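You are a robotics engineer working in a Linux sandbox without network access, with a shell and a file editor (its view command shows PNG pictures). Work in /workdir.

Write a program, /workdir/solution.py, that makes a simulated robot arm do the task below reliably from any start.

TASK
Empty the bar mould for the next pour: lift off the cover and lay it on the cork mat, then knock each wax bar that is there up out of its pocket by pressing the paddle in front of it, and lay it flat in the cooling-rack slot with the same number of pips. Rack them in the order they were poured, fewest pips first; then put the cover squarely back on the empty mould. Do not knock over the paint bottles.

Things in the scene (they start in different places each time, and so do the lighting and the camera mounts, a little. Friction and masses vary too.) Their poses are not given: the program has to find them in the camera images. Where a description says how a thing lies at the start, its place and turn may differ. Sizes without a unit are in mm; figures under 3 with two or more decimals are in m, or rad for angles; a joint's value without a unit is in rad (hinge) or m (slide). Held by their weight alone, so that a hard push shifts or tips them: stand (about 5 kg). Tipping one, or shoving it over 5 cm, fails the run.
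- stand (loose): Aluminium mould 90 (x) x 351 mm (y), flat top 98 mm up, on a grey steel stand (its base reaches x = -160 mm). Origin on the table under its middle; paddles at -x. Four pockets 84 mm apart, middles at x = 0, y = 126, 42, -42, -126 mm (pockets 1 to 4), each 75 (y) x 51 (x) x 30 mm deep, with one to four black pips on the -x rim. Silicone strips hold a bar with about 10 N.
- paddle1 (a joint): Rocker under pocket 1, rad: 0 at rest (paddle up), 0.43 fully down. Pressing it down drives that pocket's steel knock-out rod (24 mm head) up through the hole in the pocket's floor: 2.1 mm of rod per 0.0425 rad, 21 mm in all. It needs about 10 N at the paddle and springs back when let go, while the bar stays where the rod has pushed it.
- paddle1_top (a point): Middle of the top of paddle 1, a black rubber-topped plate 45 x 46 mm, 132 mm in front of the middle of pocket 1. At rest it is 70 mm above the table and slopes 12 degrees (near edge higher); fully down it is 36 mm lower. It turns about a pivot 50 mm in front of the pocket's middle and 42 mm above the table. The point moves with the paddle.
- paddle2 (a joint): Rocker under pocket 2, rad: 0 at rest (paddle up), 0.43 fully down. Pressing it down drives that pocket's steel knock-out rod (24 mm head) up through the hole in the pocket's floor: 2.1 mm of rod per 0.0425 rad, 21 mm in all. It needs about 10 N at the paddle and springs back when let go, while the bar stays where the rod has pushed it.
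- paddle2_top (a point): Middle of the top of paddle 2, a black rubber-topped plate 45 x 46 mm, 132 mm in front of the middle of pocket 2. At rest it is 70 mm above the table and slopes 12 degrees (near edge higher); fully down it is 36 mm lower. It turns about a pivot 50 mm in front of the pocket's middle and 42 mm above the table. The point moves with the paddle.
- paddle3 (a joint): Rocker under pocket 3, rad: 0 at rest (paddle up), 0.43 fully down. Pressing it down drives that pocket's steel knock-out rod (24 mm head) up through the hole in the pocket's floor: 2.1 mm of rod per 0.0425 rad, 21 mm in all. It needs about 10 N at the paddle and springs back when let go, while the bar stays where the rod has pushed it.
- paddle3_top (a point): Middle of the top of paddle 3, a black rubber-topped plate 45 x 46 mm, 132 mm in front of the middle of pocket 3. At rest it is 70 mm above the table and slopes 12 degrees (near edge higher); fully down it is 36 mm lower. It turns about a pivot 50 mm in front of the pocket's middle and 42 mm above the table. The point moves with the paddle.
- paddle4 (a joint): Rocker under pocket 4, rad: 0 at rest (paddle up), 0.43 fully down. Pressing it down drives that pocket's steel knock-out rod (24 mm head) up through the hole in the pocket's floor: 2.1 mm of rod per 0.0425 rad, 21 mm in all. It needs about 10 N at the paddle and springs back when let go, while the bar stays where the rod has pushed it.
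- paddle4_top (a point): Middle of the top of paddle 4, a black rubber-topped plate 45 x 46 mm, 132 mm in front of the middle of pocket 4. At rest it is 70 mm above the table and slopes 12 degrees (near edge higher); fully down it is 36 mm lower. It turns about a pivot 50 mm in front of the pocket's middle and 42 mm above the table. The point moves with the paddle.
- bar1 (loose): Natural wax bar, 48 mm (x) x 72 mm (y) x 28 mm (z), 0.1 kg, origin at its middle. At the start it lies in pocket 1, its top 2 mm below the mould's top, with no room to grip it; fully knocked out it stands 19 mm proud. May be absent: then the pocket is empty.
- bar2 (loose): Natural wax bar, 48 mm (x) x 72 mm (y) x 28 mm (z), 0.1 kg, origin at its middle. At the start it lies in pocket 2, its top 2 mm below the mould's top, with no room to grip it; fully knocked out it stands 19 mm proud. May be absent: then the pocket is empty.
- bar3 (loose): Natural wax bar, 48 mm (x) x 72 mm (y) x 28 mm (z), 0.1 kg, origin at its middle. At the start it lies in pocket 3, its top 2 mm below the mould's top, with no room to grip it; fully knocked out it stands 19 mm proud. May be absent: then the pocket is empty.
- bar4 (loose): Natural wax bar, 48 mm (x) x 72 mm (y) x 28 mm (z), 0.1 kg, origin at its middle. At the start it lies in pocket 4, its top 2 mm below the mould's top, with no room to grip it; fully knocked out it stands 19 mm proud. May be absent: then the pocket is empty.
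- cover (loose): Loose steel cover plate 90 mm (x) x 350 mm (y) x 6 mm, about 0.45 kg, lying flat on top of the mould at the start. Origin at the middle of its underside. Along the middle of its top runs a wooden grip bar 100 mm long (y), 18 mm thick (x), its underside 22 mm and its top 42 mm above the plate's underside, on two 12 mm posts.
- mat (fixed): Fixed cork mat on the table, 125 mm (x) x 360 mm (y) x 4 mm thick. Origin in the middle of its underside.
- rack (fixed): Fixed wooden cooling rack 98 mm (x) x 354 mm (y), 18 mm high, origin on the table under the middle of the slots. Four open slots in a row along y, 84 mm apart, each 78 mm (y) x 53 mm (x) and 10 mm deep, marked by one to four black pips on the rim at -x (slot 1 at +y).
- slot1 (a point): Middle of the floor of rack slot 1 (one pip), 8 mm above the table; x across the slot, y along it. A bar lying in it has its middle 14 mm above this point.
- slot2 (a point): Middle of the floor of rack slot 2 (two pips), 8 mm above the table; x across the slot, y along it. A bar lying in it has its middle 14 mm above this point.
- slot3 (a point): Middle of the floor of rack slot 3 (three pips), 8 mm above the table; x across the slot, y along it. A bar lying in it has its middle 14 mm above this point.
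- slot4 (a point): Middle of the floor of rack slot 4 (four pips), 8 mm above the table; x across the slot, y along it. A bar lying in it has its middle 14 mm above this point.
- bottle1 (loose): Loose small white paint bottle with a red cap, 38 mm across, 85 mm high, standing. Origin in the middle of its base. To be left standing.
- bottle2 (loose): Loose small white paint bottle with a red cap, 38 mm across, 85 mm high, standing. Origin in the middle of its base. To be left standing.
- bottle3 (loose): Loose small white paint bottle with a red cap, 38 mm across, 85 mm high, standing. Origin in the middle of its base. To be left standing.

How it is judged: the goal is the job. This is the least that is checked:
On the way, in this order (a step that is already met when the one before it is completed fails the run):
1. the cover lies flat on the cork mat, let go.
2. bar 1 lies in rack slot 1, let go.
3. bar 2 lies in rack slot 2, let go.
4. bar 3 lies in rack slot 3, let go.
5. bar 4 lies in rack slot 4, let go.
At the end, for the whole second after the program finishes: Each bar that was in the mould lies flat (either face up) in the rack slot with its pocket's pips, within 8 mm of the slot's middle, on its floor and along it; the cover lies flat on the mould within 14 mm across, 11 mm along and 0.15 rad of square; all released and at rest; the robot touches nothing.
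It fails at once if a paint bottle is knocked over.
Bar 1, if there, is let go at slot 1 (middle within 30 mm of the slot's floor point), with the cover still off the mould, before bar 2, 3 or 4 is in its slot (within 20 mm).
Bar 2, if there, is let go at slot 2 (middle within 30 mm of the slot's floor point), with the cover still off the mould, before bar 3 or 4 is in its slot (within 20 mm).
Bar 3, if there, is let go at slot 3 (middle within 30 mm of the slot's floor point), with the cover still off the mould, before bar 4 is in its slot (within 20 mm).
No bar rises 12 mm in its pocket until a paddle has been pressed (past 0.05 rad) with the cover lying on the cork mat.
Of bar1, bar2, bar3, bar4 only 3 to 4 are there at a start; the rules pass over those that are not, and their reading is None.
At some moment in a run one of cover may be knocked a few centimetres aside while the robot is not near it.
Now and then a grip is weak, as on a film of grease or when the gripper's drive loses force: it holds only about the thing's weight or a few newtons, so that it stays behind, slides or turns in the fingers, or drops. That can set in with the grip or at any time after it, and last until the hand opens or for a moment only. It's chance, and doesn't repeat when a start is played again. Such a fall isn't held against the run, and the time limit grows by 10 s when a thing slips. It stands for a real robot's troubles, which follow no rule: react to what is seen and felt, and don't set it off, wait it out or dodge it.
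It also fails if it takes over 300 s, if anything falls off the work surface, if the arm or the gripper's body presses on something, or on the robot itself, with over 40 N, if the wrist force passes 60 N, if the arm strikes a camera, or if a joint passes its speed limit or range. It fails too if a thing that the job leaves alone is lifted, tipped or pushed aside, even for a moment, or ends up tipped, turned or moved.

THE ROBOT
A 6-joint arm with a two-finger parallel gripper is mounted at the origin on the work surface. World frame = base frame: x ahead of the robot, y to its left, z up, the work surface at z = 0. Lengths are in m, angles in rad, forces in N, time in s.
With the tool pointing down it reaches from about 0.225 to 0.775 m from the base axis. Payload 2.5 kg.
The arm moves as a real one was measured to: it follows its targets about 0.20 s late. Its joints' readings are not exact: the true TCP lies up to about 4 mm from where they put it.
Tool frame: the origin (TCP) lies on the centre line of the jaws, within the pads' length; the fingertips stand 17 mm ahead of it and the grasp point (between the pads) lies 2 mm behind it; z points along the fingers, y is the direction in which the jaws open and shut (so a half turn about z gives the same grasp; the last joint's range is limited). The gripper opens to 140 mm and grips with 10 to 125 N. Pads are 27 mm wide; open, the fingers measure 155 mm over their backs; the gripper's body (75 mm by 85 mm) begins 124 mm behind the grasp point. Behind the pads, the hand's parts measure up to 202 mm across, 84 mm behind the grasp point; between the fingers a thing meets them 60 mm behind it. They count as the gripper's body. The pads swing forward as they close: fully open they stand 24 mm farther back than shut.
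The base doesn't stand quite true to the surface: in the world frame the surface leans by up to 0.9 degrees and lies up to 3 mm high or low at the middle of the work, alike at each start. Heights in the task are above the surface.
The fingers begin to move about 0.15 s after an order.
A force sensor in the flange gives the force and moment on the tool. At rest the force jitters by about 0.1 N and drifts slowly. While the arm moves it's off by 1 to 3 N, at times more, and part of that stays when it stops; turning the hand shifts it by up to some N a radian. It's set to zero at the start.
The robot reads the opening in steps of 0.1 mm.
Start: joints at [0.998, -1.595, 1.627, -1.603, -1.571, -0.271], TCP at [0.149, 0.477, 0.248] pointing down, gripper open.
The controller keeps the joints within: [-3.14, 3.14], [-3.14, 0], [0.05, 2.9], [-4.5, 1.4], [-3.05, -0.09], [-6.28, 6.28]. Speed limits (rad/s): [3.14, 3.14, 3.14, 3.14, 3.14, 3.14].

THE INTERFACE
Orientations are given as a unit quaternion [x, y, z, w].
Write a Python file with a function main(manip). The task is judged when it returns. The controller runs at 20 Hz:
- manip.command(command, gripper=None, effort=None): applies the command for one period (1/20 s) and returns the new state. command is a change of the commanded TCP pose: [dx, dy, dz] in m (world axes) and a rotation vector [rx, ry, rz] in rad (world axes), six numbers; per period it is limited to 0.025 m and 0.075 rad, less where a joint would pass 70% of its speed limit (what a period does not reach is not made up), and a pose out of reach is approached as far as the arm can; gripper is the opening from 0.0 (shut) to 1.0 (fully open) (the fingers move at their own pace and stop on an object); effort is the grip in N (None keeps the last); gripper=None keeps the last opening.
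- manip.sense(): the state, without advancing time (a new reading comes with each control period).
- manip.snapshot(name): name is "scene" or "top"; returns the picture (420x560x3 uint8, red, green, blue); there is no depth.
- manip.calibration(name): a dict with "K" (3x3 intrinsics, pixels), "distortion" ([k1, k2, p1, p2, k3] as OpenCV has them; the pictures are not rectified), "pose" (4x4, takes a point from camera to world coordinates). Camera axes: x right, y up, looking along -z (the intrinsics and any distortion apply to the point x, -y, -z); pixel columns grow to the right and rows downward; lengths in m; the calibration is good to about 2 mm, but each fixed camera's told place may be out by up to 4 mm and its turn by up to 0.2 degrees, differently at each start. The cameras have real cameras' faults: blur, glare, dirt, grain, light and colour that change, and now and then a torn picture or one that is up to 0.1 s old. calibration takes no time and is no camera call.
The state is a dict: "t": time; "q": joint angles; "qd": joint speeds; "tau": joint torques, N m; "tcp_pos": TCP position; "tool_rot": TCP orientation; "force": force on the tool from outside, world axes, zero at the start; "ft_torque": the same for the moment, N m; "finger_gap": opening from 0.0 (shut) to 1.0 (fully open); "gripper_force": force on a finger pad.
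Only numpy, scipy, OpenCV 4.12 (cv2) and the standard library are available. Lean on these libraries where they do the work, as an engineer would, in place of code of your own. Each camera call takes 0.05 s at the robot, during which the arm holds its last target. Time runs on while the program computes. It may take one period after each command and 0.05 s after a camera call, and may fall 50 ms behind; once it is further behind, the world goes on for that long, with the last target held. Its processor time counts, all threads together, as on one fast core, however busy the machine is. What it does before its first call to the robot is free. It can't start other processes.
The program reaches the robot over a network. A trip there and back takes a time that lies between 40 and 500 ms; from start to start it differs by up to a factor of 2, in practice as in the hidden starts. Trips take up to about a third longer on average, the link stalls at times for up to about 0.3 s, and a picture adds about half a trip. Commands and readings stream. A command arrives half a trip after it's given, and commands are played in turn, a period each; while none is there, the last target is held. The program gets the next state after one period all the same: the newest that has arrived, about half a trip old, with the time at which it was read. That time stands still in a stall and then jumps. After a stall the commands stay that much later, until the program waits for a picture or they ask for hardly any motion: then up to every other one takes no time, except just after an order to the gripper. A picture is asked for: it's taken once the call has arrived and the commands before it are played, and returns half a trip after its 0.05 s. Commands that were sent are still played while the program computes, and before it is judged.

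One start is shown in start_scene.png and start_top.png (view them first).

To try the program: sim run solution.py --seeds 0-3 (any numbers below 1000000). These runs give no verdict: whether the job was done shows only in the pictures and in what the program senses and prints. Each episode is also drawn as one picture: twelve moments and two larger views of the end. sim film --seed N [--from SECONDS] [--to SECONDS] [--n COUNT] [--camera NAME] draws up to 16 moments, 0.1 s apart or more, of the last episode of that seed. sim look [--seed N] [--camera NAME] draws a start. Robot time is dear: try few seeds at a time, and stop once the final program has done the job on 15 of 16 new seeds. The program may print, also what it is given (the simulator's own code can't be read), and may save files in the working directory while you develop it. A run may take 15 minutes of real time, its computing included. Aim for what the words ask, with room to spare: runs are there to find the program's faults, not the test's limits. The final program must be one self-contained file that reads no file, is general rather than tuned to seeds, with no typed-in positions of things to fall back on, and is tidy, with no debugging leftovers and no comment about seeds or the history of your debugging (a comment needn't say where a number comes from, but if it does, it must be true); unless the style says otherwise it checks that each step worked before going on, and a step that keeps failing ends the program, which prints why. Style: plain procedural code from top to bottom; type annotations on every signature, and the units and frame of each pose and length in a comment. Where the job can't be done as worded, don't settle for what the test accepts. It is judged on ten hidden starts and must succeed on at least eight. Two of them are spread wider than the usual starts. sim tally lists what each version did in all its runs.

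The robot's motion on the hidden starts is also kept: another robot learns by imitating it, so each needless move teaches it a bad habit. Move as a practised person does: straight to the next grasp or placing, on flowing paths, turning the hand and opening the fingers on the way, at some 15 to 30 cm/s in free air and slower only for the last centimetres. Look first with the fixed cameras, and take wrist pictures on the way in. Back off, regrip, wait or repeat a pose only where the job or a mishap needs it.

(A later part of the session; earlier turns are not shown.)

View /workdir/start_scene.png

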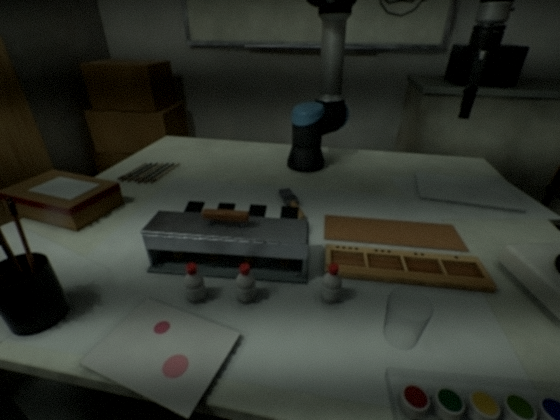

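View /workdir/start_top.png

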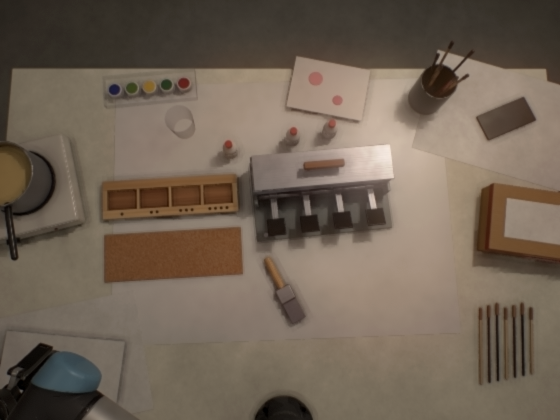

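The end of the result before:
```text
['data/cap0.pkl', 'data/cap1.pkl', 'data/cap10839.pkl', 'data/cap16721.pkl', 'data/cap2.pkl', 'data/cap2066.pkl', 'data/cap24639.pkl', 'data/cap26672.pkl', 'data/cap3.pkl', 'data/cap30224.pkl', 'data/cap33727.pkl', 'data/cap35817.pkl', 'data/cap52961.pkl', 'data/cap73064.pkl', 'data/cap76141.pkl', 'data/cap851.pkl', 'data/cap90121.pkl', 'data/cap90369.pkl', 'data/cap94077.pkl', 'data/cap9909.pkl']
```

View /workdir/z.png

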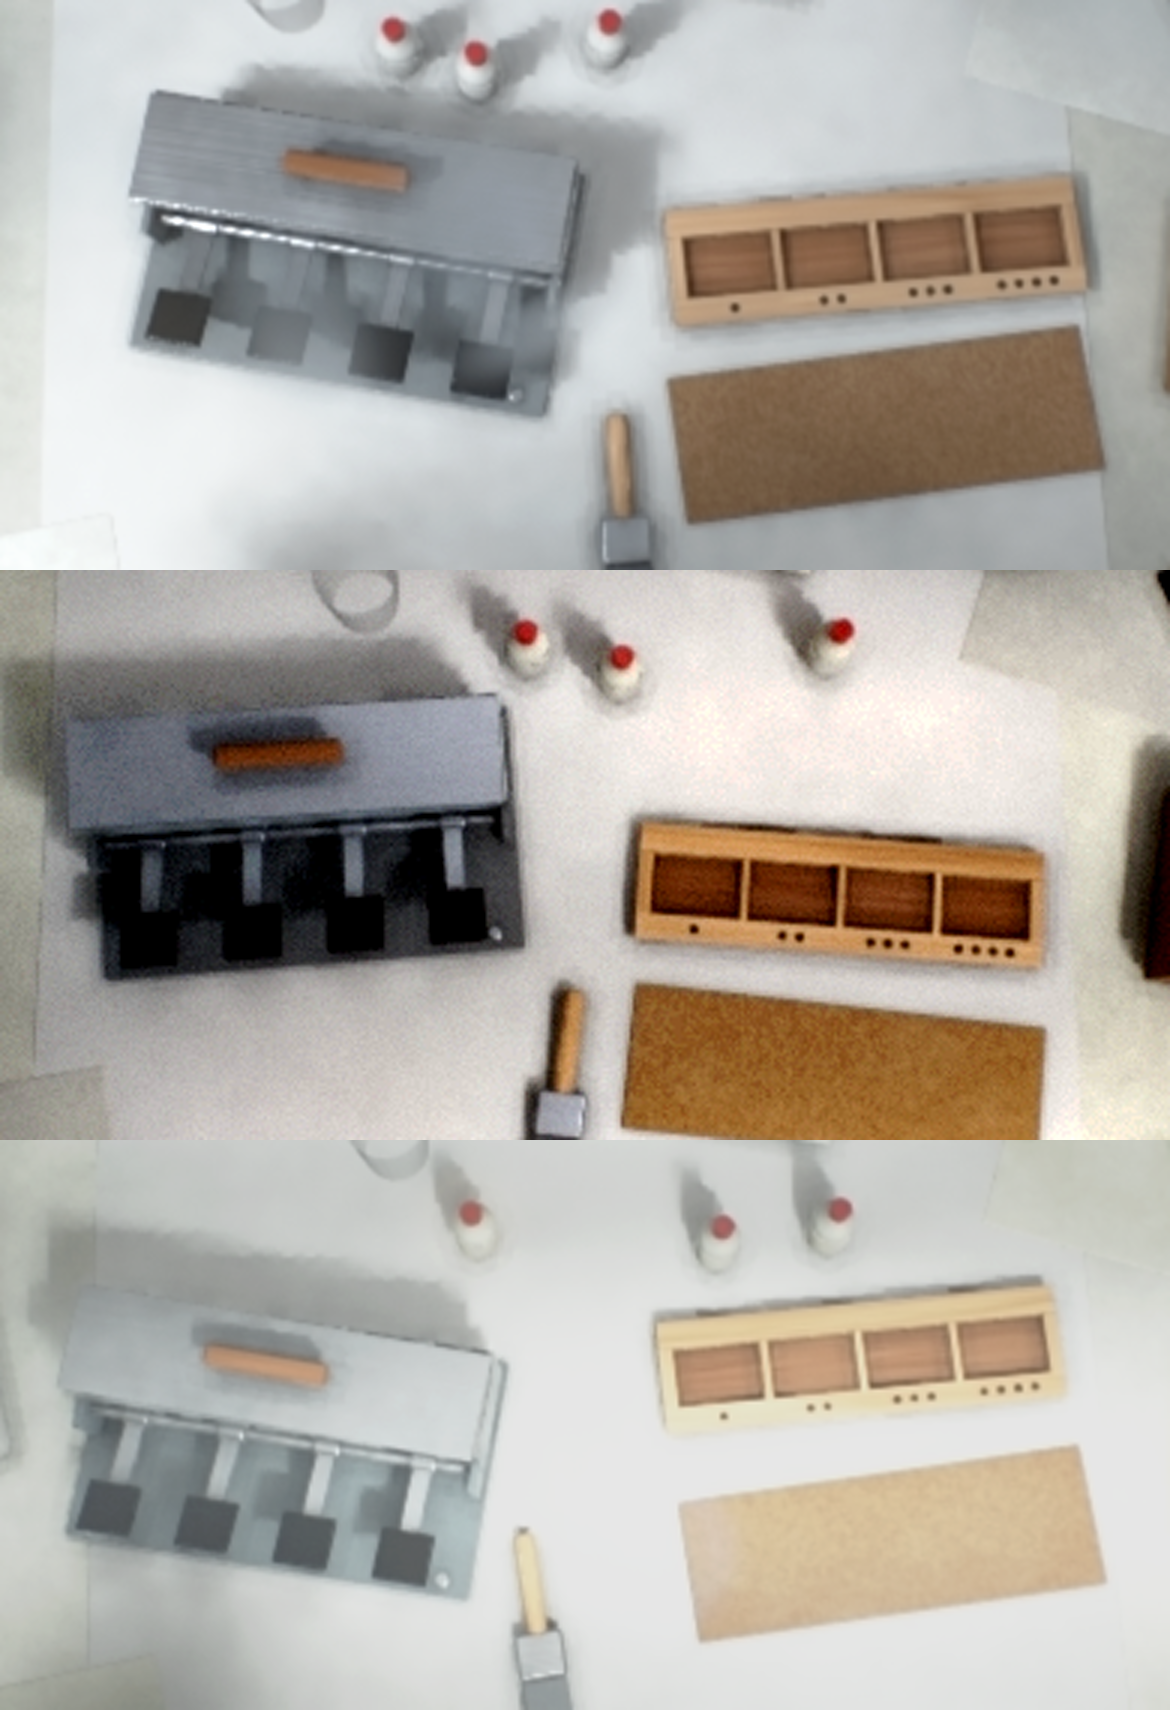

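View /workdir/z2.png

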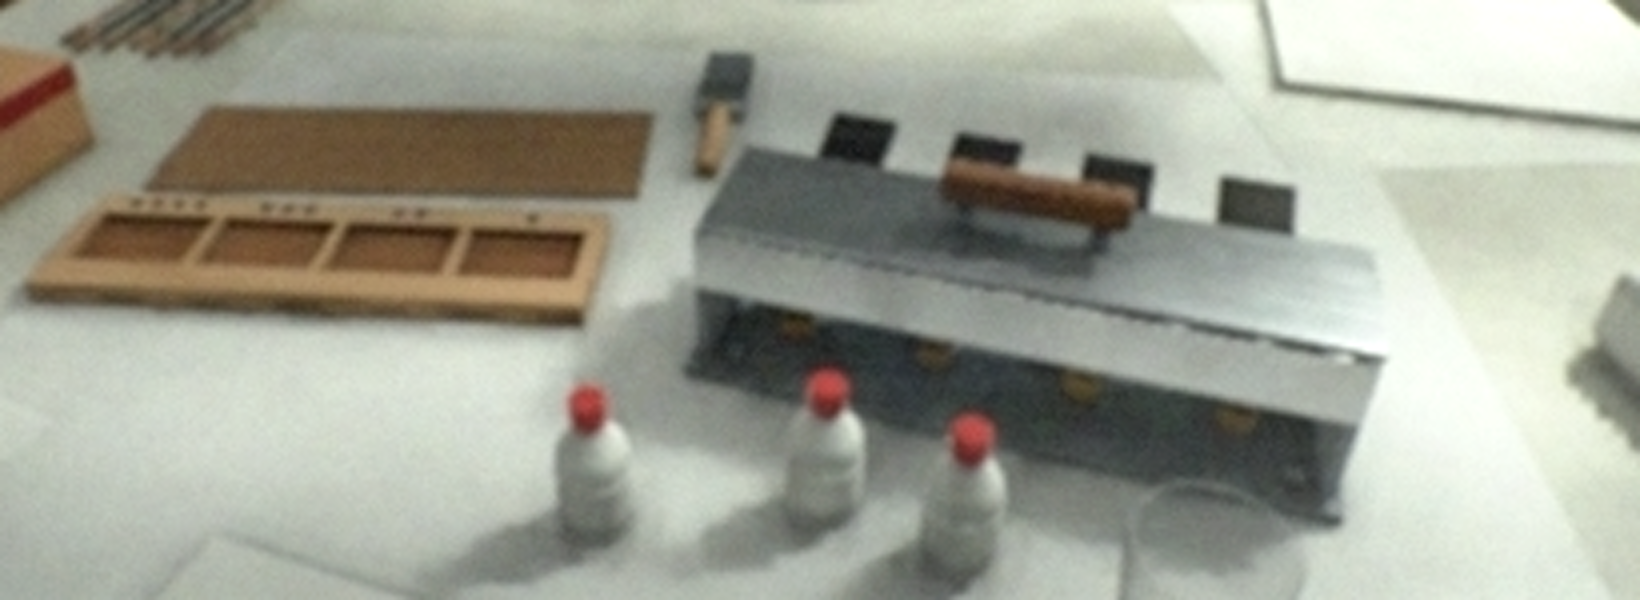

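```bash
cd /workdir; cat > dev/v0.py <<'E'
import numpy as np, cv2
from scipy.optimize import least_squares
from scipy.ndimage import map_coordinates
cv2.setNumThreads(1)
PY=np.array([.126,.042,-.042,-.126])
def project(cam,p):
    c=(p-cam['pose'][:3,3])@cam['pose'][:3,:3]*[1,-1,-1]
    return (c[...,:2]/c[...,2:])*[cam['K'][0,0],cam['K'][1,1]]+cam['K'][:2,2]
def rz(a): c,s=np.cos(a),np.sin(a); return np.array([[c,-s,0],[s,c,0],[0,0,1]])
def world(pose,p): return np.asarray(p)@rz(pose[3]).T+pose[:3]
def feats(im):
    f=im.astype(np.float32); f/=np.median(f[110:330,100:460].reshape(-1,3),0)+1
    s=f.mean(2)
    return np.dstack([np.log(s+.15),(f[...,0]-f[...,2])/(s+.15)])
X0,Y0,CELL=.15,-.62,.004
def plan(cam,F,z):
    x,y=np.meshgrid(X0+CELL*np.arange(170),Y0+CELL*np.arange(310),indexing='ij')
    uv=project(cam,np.dstack([x,y,np.full_like(x,z)])).astype(np.float32)
    return cv2.remap(F,uv[...,0],uv[...,1],cv2.INTER_LINEAR,borderMode=cv2.BORDER_REPLICATE)
def search(m,rects,half,yaws):
    best=(-2,)
    n=np.ceil(np.array(half)/CELL).astype(int)
    gx,gy=np.meshgrid(np.arange(-n[0],n[0]+1)*CELL,np.arange(-n[1],n[1]+1)*CELL,indexing='ij')
    for a in yaws:
        u=gx*np.cos(a)+gy*np.sin(a); v=-gx*np.sin(a)+gy*np.cos(a)
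        t=np.zeros(u.shape,np.float32)
        for cx,cy,sx,sy,w in rects:
            t+=w*np.clip((sx/2-abs(u-cx))/CELL+.5,0,1)*np.clip((sy/2-abs(v-cy))/CELL+.5,0,1)
        r=cv2.matchTemplate(m,t,cv2.TM_CCOEFF_NORMED)
        i,j=np.unravel_index(r.argmax(),r.shape)
        if r[i,j]>best[0]: best=(r[i,j],X0+(i+n[0])*CELL,Y0+(j+n[1])*CELL,a)
    return best
E
cat > dev/t0.py <<'E'
import sys;sys.path.insert(0,'dev')
from v0 import *
import pickle,glob
out=[]
for f in sorted(glob.glob('data/cap*.pkl'))[:20]:
    d=pickle.load(open(f,'rb')); F=feats(d['im']['top'][0]); P=plan(d['cal']['top'],F,0.018)[::-1,::-1]
    out.append(np.vstack([np.clip(P[...,0]*100+180,0,255),np.clip(P[...,1]*200+60,0,255)]))
cv2.imwrite('m.png',np.vstack([np.hstack(out[i:i+5]) for i in range(0,20,5)]).astype('uint8'))
E
python dev/t0.py
```

View /workdir/m.png

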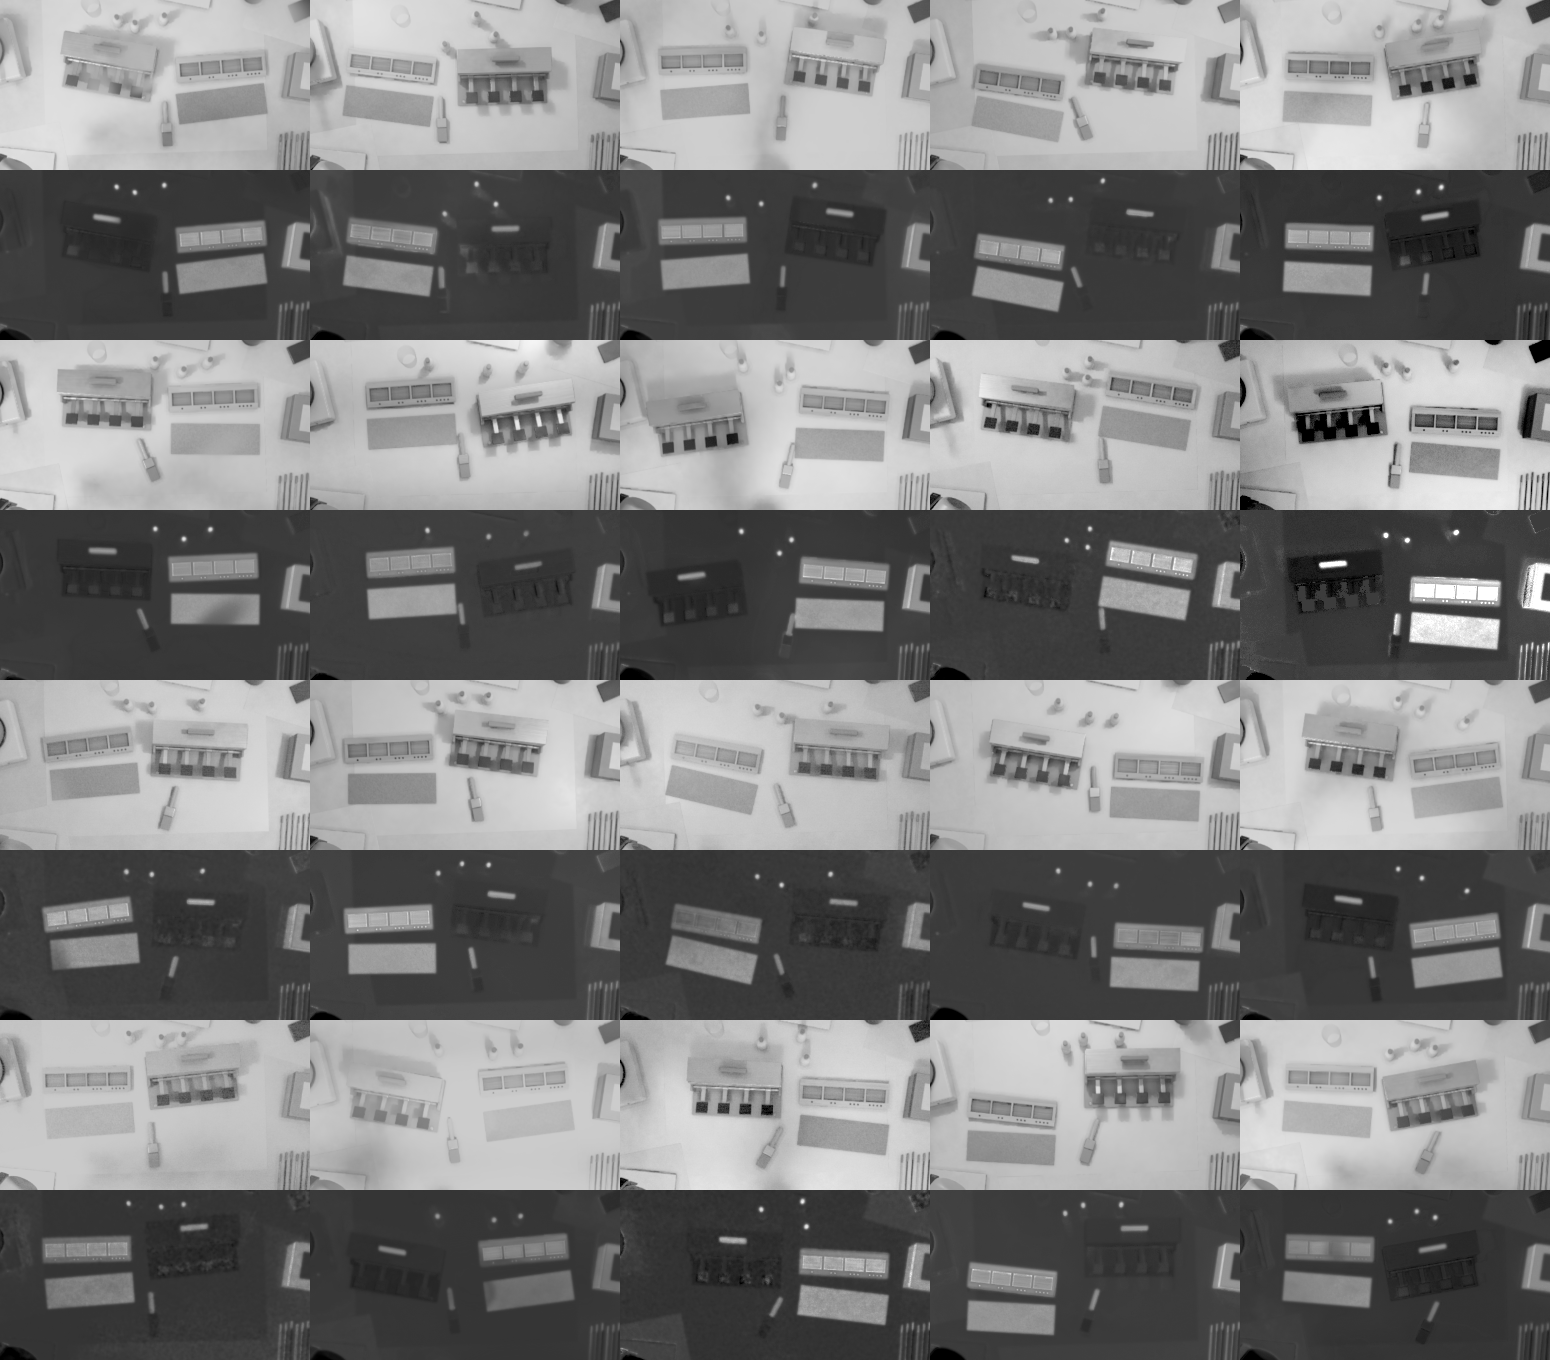

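```bash
cd /workdir; cat >> dev/v0.py <<'E'
def box(c,s,pitch=0.):
    p=np.array([[i,j,k] for i in(-.5,.5) for j in(-.5,.5) for k in(-.5,.5)])*s
    p[:,2]-=p[:,0]*np.tan(pitch)
    return p+c
LUM,WARM=0,1
RACK=[(box([0,y,.018],[.053,.078,0]),LUM,-1) for y in PY]+[(box([0,0,.009],[.098,.354,.018]),WARM,1)]
MAT=[(box([0,0,.002],[.125,.36,.004]),WARM,1)]
COVER=[(box([0,0,.032],[.018,.1,.02]),WARM,1),(box([0,0,.006],[.09,.35,0]),LUM,0)]
PADDLES=[(box([-.132,y,.068],[.044,.046,.004],.21),LUM,-1) for y in PY]
def outline(cam,pose,model,step=3.):
    P=[];N=[];C=[];S=[]
    for corners,ch,sign in model:
        uv=project(cam,world(pose,corners)); h=cv2.convexHull(uv.astype(np.float32),returnPoints=False)[:,0]
        for a,b in zip(h,np.roll(h,-1)):
            d=uv[b]-uv[a]; L=np.hypot(*d)
            if L<5: continue
            n=np.array([d[1],-d[0]])/L
            if n@(uv[a]-uv.mean(0))<0:n=-n
            t=np.linspace(2/L,1-2/L,max(2,int(L/step)))[:,None]
            P.append(corners[a]+t*(corners[b]-corners[a]));N+= [n]*len(t);C+=[ch]*len(t);S+=[sign]*len(t)
    return np.vstack(P),np.array(N),np.array(C),np.array(S)
def edges(cam,F,pose,model,R):
    P,N,C,S=outline(cam,pose,model)
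    uv=project(cam,world(pose,P)); s=np.arange(-R-1,R+1.01,.5)
    T=N[:,::-1]*[1,-1]; prof=0
    for k in(-1,0,1):
        q=(uv[:,None]+s[None,:,None]*N[:,None]+k*T[:,None]).astype(np.float32)
        prof=prof+cv2.remap(F,q[...,0],q[...,1],cv2.INTER_CUBIC,borderMode=cv2.BORDER_REPLICATE)[np.arange(len(P)),:,C]/3
    g=prof[:,:-4]-prof[:,4:]; g=np.where(S[:,None]==0,abs(g),g*S[:,None]); s=s[2:-2]
    i=np.clip(g.argmax(1),1,len(s)-2); r=np.arange(len(P)); a,b,c=g[r,i-1],g[r,i],g[r,i+1]
    ok=(b>=a)&(b>=c)&(b>.04)
    off=s[i]+.25*(a-c)/np.minimum(a-2*b+c,-1e-6)
    w=np.where(ok,np.minimum(b/.15,1),0)
    return P,N,(uv*N).sum(1)+np.where(ok,off,0),w
def fit(views,pose,model,free=(0,1,3),Rs=(4,2.5,2)):
    pose=np.array(pose,float); free=list(free)
    for R in Rs:
        E=[(cam,*edges(cam,F,pose,model,R)) for cam,F in views]
        def res(v):
            p=pose.copy();p[free]=v
            return np.concatenate([w*((project(cam,world(p,P))*N).sum(1)-d) for cam,P,N,d,w in E])
        r=least_squares(res,pose[free],loss='cauchy',f_scale=R/6,x_scale='jac',max_nfev=12); pose[free]=r.x
    w=np.concatenate([e[-1] for e in E])
    return pose,np.mean((w>0)&(abs(r.fun)<.7*w))
def survey(cam,F):
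    yaws=np.arange(-.5,.51,.05)
    P=plan(cam,F,.018); W=np.ascontiguousarray(P[...,1]); L=np.ascontiguousarray(P[...,0])
    s,x,y,a=search(W-0*L,[(0,0,.098,.354,1)],(.08,.2),yaws)
    s2,x2,y2,a2=search(L,[(0,0,.098,.354,-.3)]+[(0,y,.053,.078,-1) for y in PY],(.07,.19),yaws)
    return s,x,y,a,s2,x2,y2,a2
def grads(cam,F,z):
    P=plan(cam,F,z); gx=cv2.Sobel(P,-1,0,1)/4; gy=cv2.Sobel(P,-1,1,0)/4
    m=np.hypot(gx,gy)+.12
    return gx/m,gy/m
def search2(cam,F,model,z,yaws,near=None,rad=1):
    gx,gy=grads(cam,F,z); G=np.dstack([gx,gy]); best=(-2,)
    pts=[];nrm=[];chs=[]
    for corners,ch,sign in model:
        lo,hi=corners.min(0)[:2],corners.max(0)[:2]
        if not sign: continue
        for ax in(0,1):
            for e,sg in((lo,-1),(hi,1)):
                t=np.arange(lo[1-ax]+CELL/2,hi[1-ax],CELL); p=np.zeros((len(t),3)); p[:,ax]=e[ax];p[:,1-ax]=t
                n=np.zeros((len(t),3)); n[:,ax]=-sg*sign; pts.append(p);nrm.append(n);chs+=[ch]*len(t)
    pts=np.vstack(pts);nrm=np.vstack(nrm);chs=np.array(chs)
    for a in yaws:
        ij=np.round((pts@rz(a).T)[:,:2]/CELL).astype(int); lo=ij.min(0); ij-=lo; n=nrm@rz(a).T
        T=np.zeros((*(ij.max(0)+1),4),np.float32)
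        np.add.at(T,(ij[:,0],ij[:,1],chs),n[:,0]);np.add.at(T,(ij[:,0],ij[:,1],chs+2),n[:,1])
        r=cv2.matchTemplate(G,T,cv2.TM_CCORR)/len(pts)
        i,j=np.unravel_index(r.argmax(),r.shape)
        if r[i,j]>best[0]: best=(r[i,j],X0+(i-lo[0])*CELL,Y0+(j-lo[1])*CELL,a)
    return best
def draw(im,cam,pose,model,k=3):
    for c,_,_ in model:
        uv=(project(cam,world(pose,c))+.5)*k-.5
        cv2.polylines(im,[(cv2.convexHull(uv.astype(np.float32))*16).astype(np.int32)],True,(0,255,0),1,cv2.LINE_AA,4)
E
cat > dev/t1.py <<'E'
import sys;sys.path.insert(0,'dev')
from v0 import *
import pickle,glob,time
np.set_printoptions(precision=1,suppress=True,linewidth=200)
out=[]
for f in sorted(glob.glob('data/cap*.pkl'))[:20]:
    d=pickle.load(open(f,'rb')); V=[(d['cal'][n],feats(d['im'][n][0])) for n in('top','scene')];V2=[(d['cal'][n],feats(d['im'][n][1])) for n in('top','scene')]
    print(f)
    for nm,M,z,z0 in(('rack',RACK,.018,0),('mat',MAT,.004,0),('cover',COVER,.135,.098),('pad',PADDLES,.07,0)):
        t=time.time();s,x,y,a=search2(*V[0],M,z,np.arange(-.48,.5,.04));t1=time.time()
        p,q=fit(V[:1],[x,y,z0,a],M);t2=time.time(); p2,_=fit(V2[:1],p,M); ps,qs=fit(V[1:],p,M,Rs=(5,3,2)); pb,qb=fit(V,p,M,(0,1,2,3));pz,_=fit(V[:1],p,M,(0,1,2,3))
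        print(f' {nm:6}{s:.2f} {q:.2f} {qs:.2f}',p*1e3,'rep',(p2-p)[[0,1,3]]*1e3,'scene',(ps-p)[[0,1,3]]*1e3,'both',(pb-p)*1e3,'topz %.1f'%((pz-p)[2]*1e3))
print(t1-t,t2-t1)
E
python dev/t1.py
```

```text
data/cap0.pkl
 rack  0.66 0.78 0.82 [ 560.6 -266.     0.    82. ] rep [-0.  -0.  -0.1] scene [-14.4  -5.9 -13.2] both [-1.5  1.3  9.8 -1.1] topz 5.6
 mat   0.68 0.52 0.60 [ 415.3 -272.7    0.   122.7] rep [0.  0.1 0.1] scene [-22.9  -6.5  -9.6] both [-3.3 -0.1  4.3  0.6] topz -34.6
 cover 0.69 0.40 0.41 [ 602.7  172.    98.  -178.1] rep [-0.1  0.   0.5] scene [-3.3 -1.7  6.1] both [-0.6 -0.9  2.3  0.9] topz 13.2
 pad   0.64 0.89 0.49 [ 607.   170.2    0.  -174.5] rep [ 0.  -0.  -0.1] scene [ -2.3  -6.2 -10.3] both [-0.  -0.6  0.5 -2.6] topz -10.8
data/cap1.pkl
 rack  0.60 0.60 0.63 [ 566.7  292.4    0.  -119.2] rep [ 0.   0.  -0.1] scene [  5.1  -2.  -17.2] both [ 0.7  1.1 -4.5 -7.4] topz 9.9
 mat   0.66 0.50 0.51 [ 405.6  305.6    0.  -130.3] rep [-0.   0.   0.4] scene [  0.4  -1.6 -18. ] both [ -1.7   5.1 -10.6  -1.6] topz -25.0
 cover 0.66 0.66 0.51 [ 571.  -144.8   98.    23.1] rep [ 0.  -0.1 -0.2] scene [ -3.4   1.  -40.4] both [-0.2  0.5  0.7 -0.6] topz 10.4
 pad   0.74 0.80 0.47 [ 569.3 -148.9    0.    31. ] rep [ 0.1  0.  -0.1] scene [  9.4  -1.5 -20.1] both [ 0.3 -0.9 -4.6 -1. ] topz -3.1
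data/cap10839.pkl
 rack  0.65 0.78 0.52 [583.9 289.    0.   26.7] rep [ 0. -0.  0.] scene [11.3 -0.2 -7.7] both [ 1.3  1.8 -8.1 -5. ] topz -9.0
 mat   0.65 0.50 0.50 [424.2 277.    0.   75.3] rep [-0.  -0.1  0.4] scene [  4.4   8.9 -21.1] both [ -3.1   5.2 -12.9   1.1] topz -26.2
 cover 0.67 0.54 0.49 [ 627.1 -238.5   98.  -144.8] rep [-0.  -0.   0.3] scene [3.5 4.9 7.7] both [ 0.5 -0.2 -1.4  2.1] topz 4.0
 pad   0.78 0.70 0.48 [ 627.4 -240.8    0.  -156.3] rep [-0.1 -0.1 -0.7] scene [ 9.2 -0.8 -9.4] both [-0.5 -1.9 -5.6 -7.9] topz -8.5
data/cap16721.pkl
 rack  0.62 0.81 0.46 [ 499.8  259.8    0.  -138.6] rep [ 0.  0. -0.] scene [10.5 -4.1 -5.2] both [ 0.6  0.3 -7.8 -3.1] topz 13.3
 mat   0.66 0.50 0.49 [ 352.8  267.1    0.  -187.9] rep [ 0.1  0.1 -0. ] scene [  7.9   6.5 -18.7] both [ -0.7   5.1 -13.6  -2.5] topz -20.7
 cover 0.70 0.72 0.50 [ 628.  -199.2   98.  -118. ] rep [ 0.1 -0.1  0.4] scene [ -5.3  -3.3 -22.5] both [ -3.1   0.2   1.5 -19.8] topz 91.1
 pad   0.71 0.89 0.49 [ 626.5 -198.2    0.  -116.2] rep [ 0.  -0.2 -1.3] scene [ 11.7  -3.6 -17.5] both [ 1.  -1.  -6.8 -1.1] topz -9.7
data/cap2.pkl
 rack  0.72 0.81 0.67 [558.8 261.6   0.  -29.4] rep [ 0. -0.  0.] scene [ 11.6  -7.5 -16.8] both [ 1.5  1.4 -8.5 -7.3] topz -9.0
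 mat   0.69 0.50 0.46 [396.2 273.4   0.  -52.7] rep [ 0.  -0.  -0.2] scene [ 21.6  -6.1 -16.9] both [-1.3 -2.7 -5.9 -7.9] topz -22.5
 cover 0.74 0.59 0.57 [ 614.  -141.8   98.   149.9] rep [-0.1  0.4  0.1] scene [ -0.2  -7.6 -62.7] both [ 0.5 -0.7 -2.9 -3.2] topz 21.5
 pad   0.82 0.82 0.26 [ 611.9 -143.2    0.   158.1] rep [-0.1  0.   0.1] scene [ 4.7  3.  54.1] both [-0.1 -1.1  1.6 -1.8] topz -10.5
data/cap2066.pkl
 rack  0.70 0.83 0.78 [ 597.6 -234.9    0.    42.4] rep [ 0. -0. -1.] scene [  5.5  -6.6 -13.8] both [ 0.7 -0.7 -3.7 -3.9] topz 1.3
 mat   0.63 0.63 0.57 [ 431.5 -245.8    0.    -7.7] rep [-0.  -1.9 -0.4] scene [  2.7  -8.1 -15.7] both [ 0.3 -2.1 -2.9 -1.1] topz -12.7
 cover 0.66 0.55 0.44 [636.7 189.6  98.  -36.4] rep [-0.2  0.  -0.8] scene [ 11.1  -6.9 -32.9] both [ 1.7  1.3 -6.  -3.9] topz -7.1
 pad   0.75 0.90 0.47 [633.1 188.1   0.  -42.6] rep [0.  0.  0.1] scene [ 21.4  -9.2 -17.1] both [  1.7   0.1 -12.   -7. ] topz -12.7
data/cap24639.pkl
 rack  0.67 0.86 0.70 [618.8 215.8   0.   68.2] rep [-0.   0.1  0.4] scene [  5.9  -3.  -11.5] both [ 0.9 -0.3 -4.4 -6.5] topz 3.0
 mat   0.66 0.51 0.52 [464.5 210.5   0.   63. ] rep [-0.1  0.1 -1.3] scene [  0.8   4.  -13.4] both [-0.8  2.6 -7.7 -5.8] topz -20.2
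 cover 0.65 0.70 0.55 [ 583.5 -229.1   98.   154. ] rep [-0.1  0.  -0.1] scene [ -5.2  -5.9 -26.5] both [-0.7 -0.   4.  -3.6] topz -4.9
 pad   0.65 0.94 0.45 [ 580.6 -231.4    0.   147.8] rep [-0.  -0.   0.2] scene [ 10.1  -0.4 -27.2] both [ 0.3 -1.  -4.4 -0.5] topz 1.6
data/cap26672.pkl
 rack  0.66 0.76 0.85 [ 572.1 -279.8    0.   -82.4] rep [-0.  -0.  -0.9] scene [-2.9 -3.1 -9.9] both [-0.2  0.3  1.9 -2.9] topz 2.0
 mat   0.69 0.52 0.54 [ 411.8 -262.5    0.   -37.6] rep [-0.  -0.1  0.2] scene [-10.7  -2.1 -11.6] both [-1.3 -2.2 -1.9 -9.1] topz -35.4
 cover 0.69 0.49 0.43 [542.3 301.   98.  136.8] rep [-0.  -0.9 -2.1] scene [  6.1  -1.9 -34.5] both [ -0.9   3.   -4.5 -32.7] topz 32.2
 pad   0.79 0.57 0.43 [540.8 303.2   0.  137.9] rep [-0.  -0.   0.1] scene [ 13.9  -5.1 -19.3] both [ 0.7  0.6 -6.8 -1.7] topz -24.9
data/cap3.pkl
 rack  0.71 0.90 0.67 [ 628.4 -268.3    0.  -159.2] rep [-0.  -0.2  0.3] scene [-7.1  2.  -6.8] both [-0.9  2.   4.4 -0.2] topz 12.1
 mat   0.71 0.66 0.52 [ 477.8 -242.9    0.  -166.3] rep [ 0.1 -0.1 -0.1] scene [-10.9   1.1 -11.2] both [-1.1 -0.4 -1.6 -6.8] topz -11.8
 cover 0.73 0.70 0.45 [ 603.8  217.9   98.  -116.2] rep [ 0.1  0.  -0.9] scene [ -0.6  -2.2 -60.3] both [-0.1 -1.5  1.  -4.8] topz 3.5
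 pad   0.80 0.68 0.48 [ 601.8  220.6    0.  -143.1] rep [-0.2 -0.3 -1.7] scene [ 12.7  -4.7 -16.7] both [ 1.2 -0.  -6.8 -8. ] topz -16.7
data/cap30224.pkl
 rack  0.72 0.76 0.66 [ 499.6 -246.7    0.   -47.2] rep [-0.  -0.   0.3] scene [  2.5   2.  -18.9] both [ 0.1 -0.1 -1.8 -3.3] topz 4.3
 mat   0.81 0.63 0.51 [ 345.9 -243.5    0.   -85.4] rep [-0.2 -0.2 -0.2] scene [ -5.7   1.2 -20.6] both [-1.2 -1.5 -6.5 -6.1] topz -14.1
 cover 0.84 0.38 0.37 [585.9 221.7  98.   99.1] rep [-0.4 -0.3  0.9] scene [ 11.6  -3.7 -10.1] both [ 1.2  2.  -5.8 -1. ] topz 14.2
 pad   0.74 0.78 0.37 [587.1 222.2   0.  106.6] rep [ 0.5 -0.3 -2.4] scene [ -0.6  -2.6 -45.2] both [-0.1 -0.6  2.4 -1.4] topz -2.8
data/cap33727.pkl
 rack  0.66 0.94 0.55 [570.2 267.4   0.  130. ] rep [-0.  -0.1 -1.5] scene [ 12.8   2.7 -17.4] both [ 1.6  1.5 -8.7 -3.4] topz 0.5
 mat   0.63 0.50 0.47 [422.7 238.6   0.   95.6] rep [-1.3 -0.  -9.2] scene [ 22.6   1.1 -25. ] both [ -1.    5.6  -6.2 -11.2] topz -25.6
 cover 0.72 0.80 0.46 [ 594.6 -169.9   98.   -48. ] rep [-0.  -0.   0.7] scene [  8.7   9.4 -14.2] both [ 0.9  0.4 -3.7  0.3] topz 8.4
 pad   0.71 0.99 0.35 [ 591.6 -172.1    0.   -56.4] rep [-0.   0.3  2.3] scene [10.2 16.  39.6] both [ 0.8 -1.3 -8.3 -0.4] topz -3.3
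data/cap35817.pkl
 rack  0.68 0.94 0.61 [552.3 304.1   0.   48.1] rep [-0.  -0.   0.4] scene [  1.   -3.2 -13.8] both [ 0.1 -0.1 -1.4 -2.4] topz -1.3
 mat   0.65 0.36 0.50 [394. 292.   0.  -0.] rep [0. 0. 0.] scene [ -4.3   2.9 -10.3] both [0. 0. 0. 0.] topz 0.0
 cover 0.69 0.76 0.38 [ 621.2 -133.9   98.  -112.8] rep [-0.  -0.   0.1] scene [ -8.2  -3.3 -72.3] both [-1.1 -0.5  4.  -0.8] topz -8.2
 pad   0.66 0.95 0.46 [ 620.3 -133.7    0.  -124.8] rep [ 0. -0. -0.] scene [  1.5  -3.  -18.2] both [ 0.1 -0.4 -1.  -1.3] topz -6.7
data/cap52961.pkl
 rack  0.58 0.81 0.50 [ 532.6  233.4    0.  -178.2] rep [ 0.1 -0.  -0.8] scene [ -0.7  -0.7 -16. ] both [ 0.  -0.  -0.4 -1. ] topz 5.0
 mat   0.64 0.50 0.50 [ 390.3  256.     0.  -231.4] rep [ 0.1 -0.1 -0.1] scene [ -4.9  -6.6 -29.3] both [-1.7 -1.6 -6.9 -5.8] topz -21.5
 cover 0.69 0.77 0.39 [ 595.9 -247.8   98.   -80.6] rep [0.1 0.2 0.6] scene [-5.5 -1.5 19.1] both [-0.9  1.1  4.3  0.2] topz 27.3
 pad   0.72 0.92 0.44 [ 593.3 -250.9    0.   -83. ] rep [-0.  -0.1 -1.7] scene [  1.1  -3.5 -24.5] both [ 0.1 -0.6 -1.2 -1.4] topz -2.3
data/cap73064.pkl
 rack  0.64 0.78 0.64 [ 478.1 -299.     0.   -55.1] rep [-0.   0.   0.2] scene [ -2.   -1.7 -13.3] both [-0.2  0.2  1.  -2.1] topz 13.0
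 mat   0.67 0.52 0.50 [ 333.2 -283.8    0.   -48.4] rep [ 0. -0. -0.] scene [ -8.2  -3.5 -20.3] both [-1.2 -2.4 -5.4 -6.5] topz -13.9
 cover 0.69 0.80 0.49 [ 577.9  178.8   98.  -165.1] rep [0. 0. 0.] scene [  0.8  -5.6 -25.6] both [ 0.4 -0.3 -2.6 -0.1] topz 2.1
 pad   0.73 0.76 0.45 [ 574.6  181.4    0.  -162. ] rep [ 0.  0. -0.] scene [ 18.8  -6.5 -16.1] both [  0.8   0.7 -10.   -1.7] topz -12.7
data/cap76141.pkl
 rack  0.67 0.78 0.64 [ 502.5 -241.8    0.   119.8] rep [ 0.   0.  -0.2] scene [-0.1  1.9 -6.9] both [-0.   0.2 -0.2 -0.9] topz 7.0
 mat   0.69 0.54 0.52 [ 358.  -253.9    0.   127.4] rep [ 0.1 -0.1  0.3] scene [ -4.9   4.5 -11.2] both [-1.6 -0.2 -5.   0.8] topz -13.3
 cover 0.70 0.51 0.38 [ 604.2  166.9   98.  -135.5] rep [ 0.   0.  -0.3] scene [  3.8   3.6 -28.8] both [ 0.8  1.1 -3.3 -2.5] topz 24.4
 pad   0.78 0.66 0.49 [ 601.   165.4    0.  -128.7] rep [0.1 0.1 1.1] scene [15.7 -0.2 -7.8] both [ 1.   1.1 -8.3 -2.4] topz -15.3
data/cap851.pkl
 rack  0.64 0.96 0.67 [590.2 271.9   0.   26.2] rep [-0.1  0.1 -1.4] scene [-3.   0.1 -9.9] both [-0.6 -0.4  1.6 -4. ] topz -7.1
 mat   0.62 0.51 0.51 [427.8 258.8   0.   78.2] rep [-0.1 -0.1 -0.1] scene [-7.2 -4.4 -9.1] both [-2.6  1.  -3.5  0.1] topz -23.6
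 cover 0.68 0.69 0.37 [ 647.3 -137.8   98.    93.5] rep [ 0.1 -2.   1.1] scene [-8.7 -4.6 -9.4] both [-0.6 -0.4  2.6  0.1] topz 8.4
 pad   0.67 0.97 0.40 [ 645.7 -143.4    0.   105.6] rep [-0.   0.  -0.5] scene [  1.7  -2.9 -11.3] both [ 0.2 -0.5 -0.7 -1.6] topz -4.7
data/cap90121.pkl
 rack  0.55 0.68 0.80 [ 585.6 -238.2    0.    90.1] rep [ 0.   0.  -0.1] scene [  1.5  -1.9 -14.2] both [ 0.3 -0.6 -0.7 -4.6] topz 1.5
 mat   0.55 0.52 0.52 [ 424.3 -259.9    0.   134.7] rep [ 0.  -0.   0.3] scene [ -3.8  -5.4 -14.7] both [-0.4  1.   2.5 -2.3] topz -32.1
 cover 0.66 0.71 0.42 [ 561.5  264.9   98.  -178.9] rep [ 0.  -0.1 -0.6] scene [ 3.5 -6.7 19.9] both [-0.3 -2.2 -2.6  3.9] topz -6.7
 pad   0.70 0.91 0.31 [ 563.1  260.2    0.  -168.9] rep [-0.   0.  -0.2] scene [ -3.8  -3.1 -43.1] both [  0.9   2.1 -11.1  -2.1] topz -14.2
data/cap90369.pkl
 rack  0.67 0.79 0.83 [ 531.1 -278.4    0.   -55.9] rep [ 0.1 -0.  -0.3] scene [ -0.9  -0.6 -17.9] both [-0.1  0.   0.6 -2.6] topz 7.2
 mat   0.70 0.65 0.60 [ 369.1 -277.8    0.  -118. ] rep [ 0.1  0.1 -0.5] scene [ -6.6   0.9 -12.6] both [-0.8 -1.2 -3.6 -5.7] topz -11.1
 cover 0.73 0.50 0.59 [602.5 150.2  98.  -67.3] rep [0.1 0.1 0.6] scene [ 5.8  1.2 -9.6] both [ 0.9  1.7 -3.7 -7.7] topz 15.8
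 pad   0.82 0.62 0.33 [598.9 148.3   0.  -46.1] rep [ 0.6 -0.5 -0.8] scene [  7.1  -8.3 -80.3] both [ 0.9  0.1 -8.4 -1.6] topz -14.8
data/cap94077.pkl
 rack  0.68 0.68 0.57 [ 469.9  290.4    0.  -107.7] rep [ 0. -0. -0.] scene [  5.8   3.1 -25. ] both [ 0.6  1.6 -4.7 -1.8] topz -2.1
 mat   0.65 0.50 0.51 [318.1 293.6   0.  -55.4] rep [0.  0.  0.1] scene [ -3.2   0.7 -19.4] both [-3.3  0.2 -0.   1. ] topz -26.5
 cover 0.68 0.62 0.48 [ 642.7 -180.    98.    11.6] rep [ 0. -0. -0.] scene [ -6.4  -0.3 -19.3] both [-0.9  3.4  2.8 -1.6] topz -10.2
 pad   0.59 0.81 0.43 [ 639.3 -175.3    0.    20.3] rep [ 0. -0. -0.] scene [ 0.4  1.6 15.4] both [ 0.3 -0.6 -1.8 -0.6] topz 1.0
data/cap9909.pkl
 rack  0.67 0.90 0.69 [595.6 259.8   0.  -36.3] rep [ 0.1 -0.  -0.2] scene [ 4.4 -3.9 -4.2] both [ 0.5  0.7 -3.7 -3.3] topz -8.7
 mat   0.63 0.50 0.51 [429.6 269.2   0.  -78.3] rep [-0.   0.  -0.4] scene [  2.9  -3.5 -16.3] both [ 1.2  2.9 -8.2 -1.5] topz -29.4
 cover 0.69 0.53 0.34 [ 570.2 -135.5   98.   180.1] rep [0.  0.1 0.1] scene [ -4.   -2.7 -14.8] both [-0.9  0.7  3.5 -1.6] topz 32.5
 pad   0.68 0.94 0.55 [ 569.  -133.2    0.   173.9] rep [ 0.   0.  -0.2] scene [  8.3  -6.8 -21.6] both [ 0.3 -0.9 -3.5 -1. ] topz -6.4
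0.14688706398010254 0.00992274284362793
```

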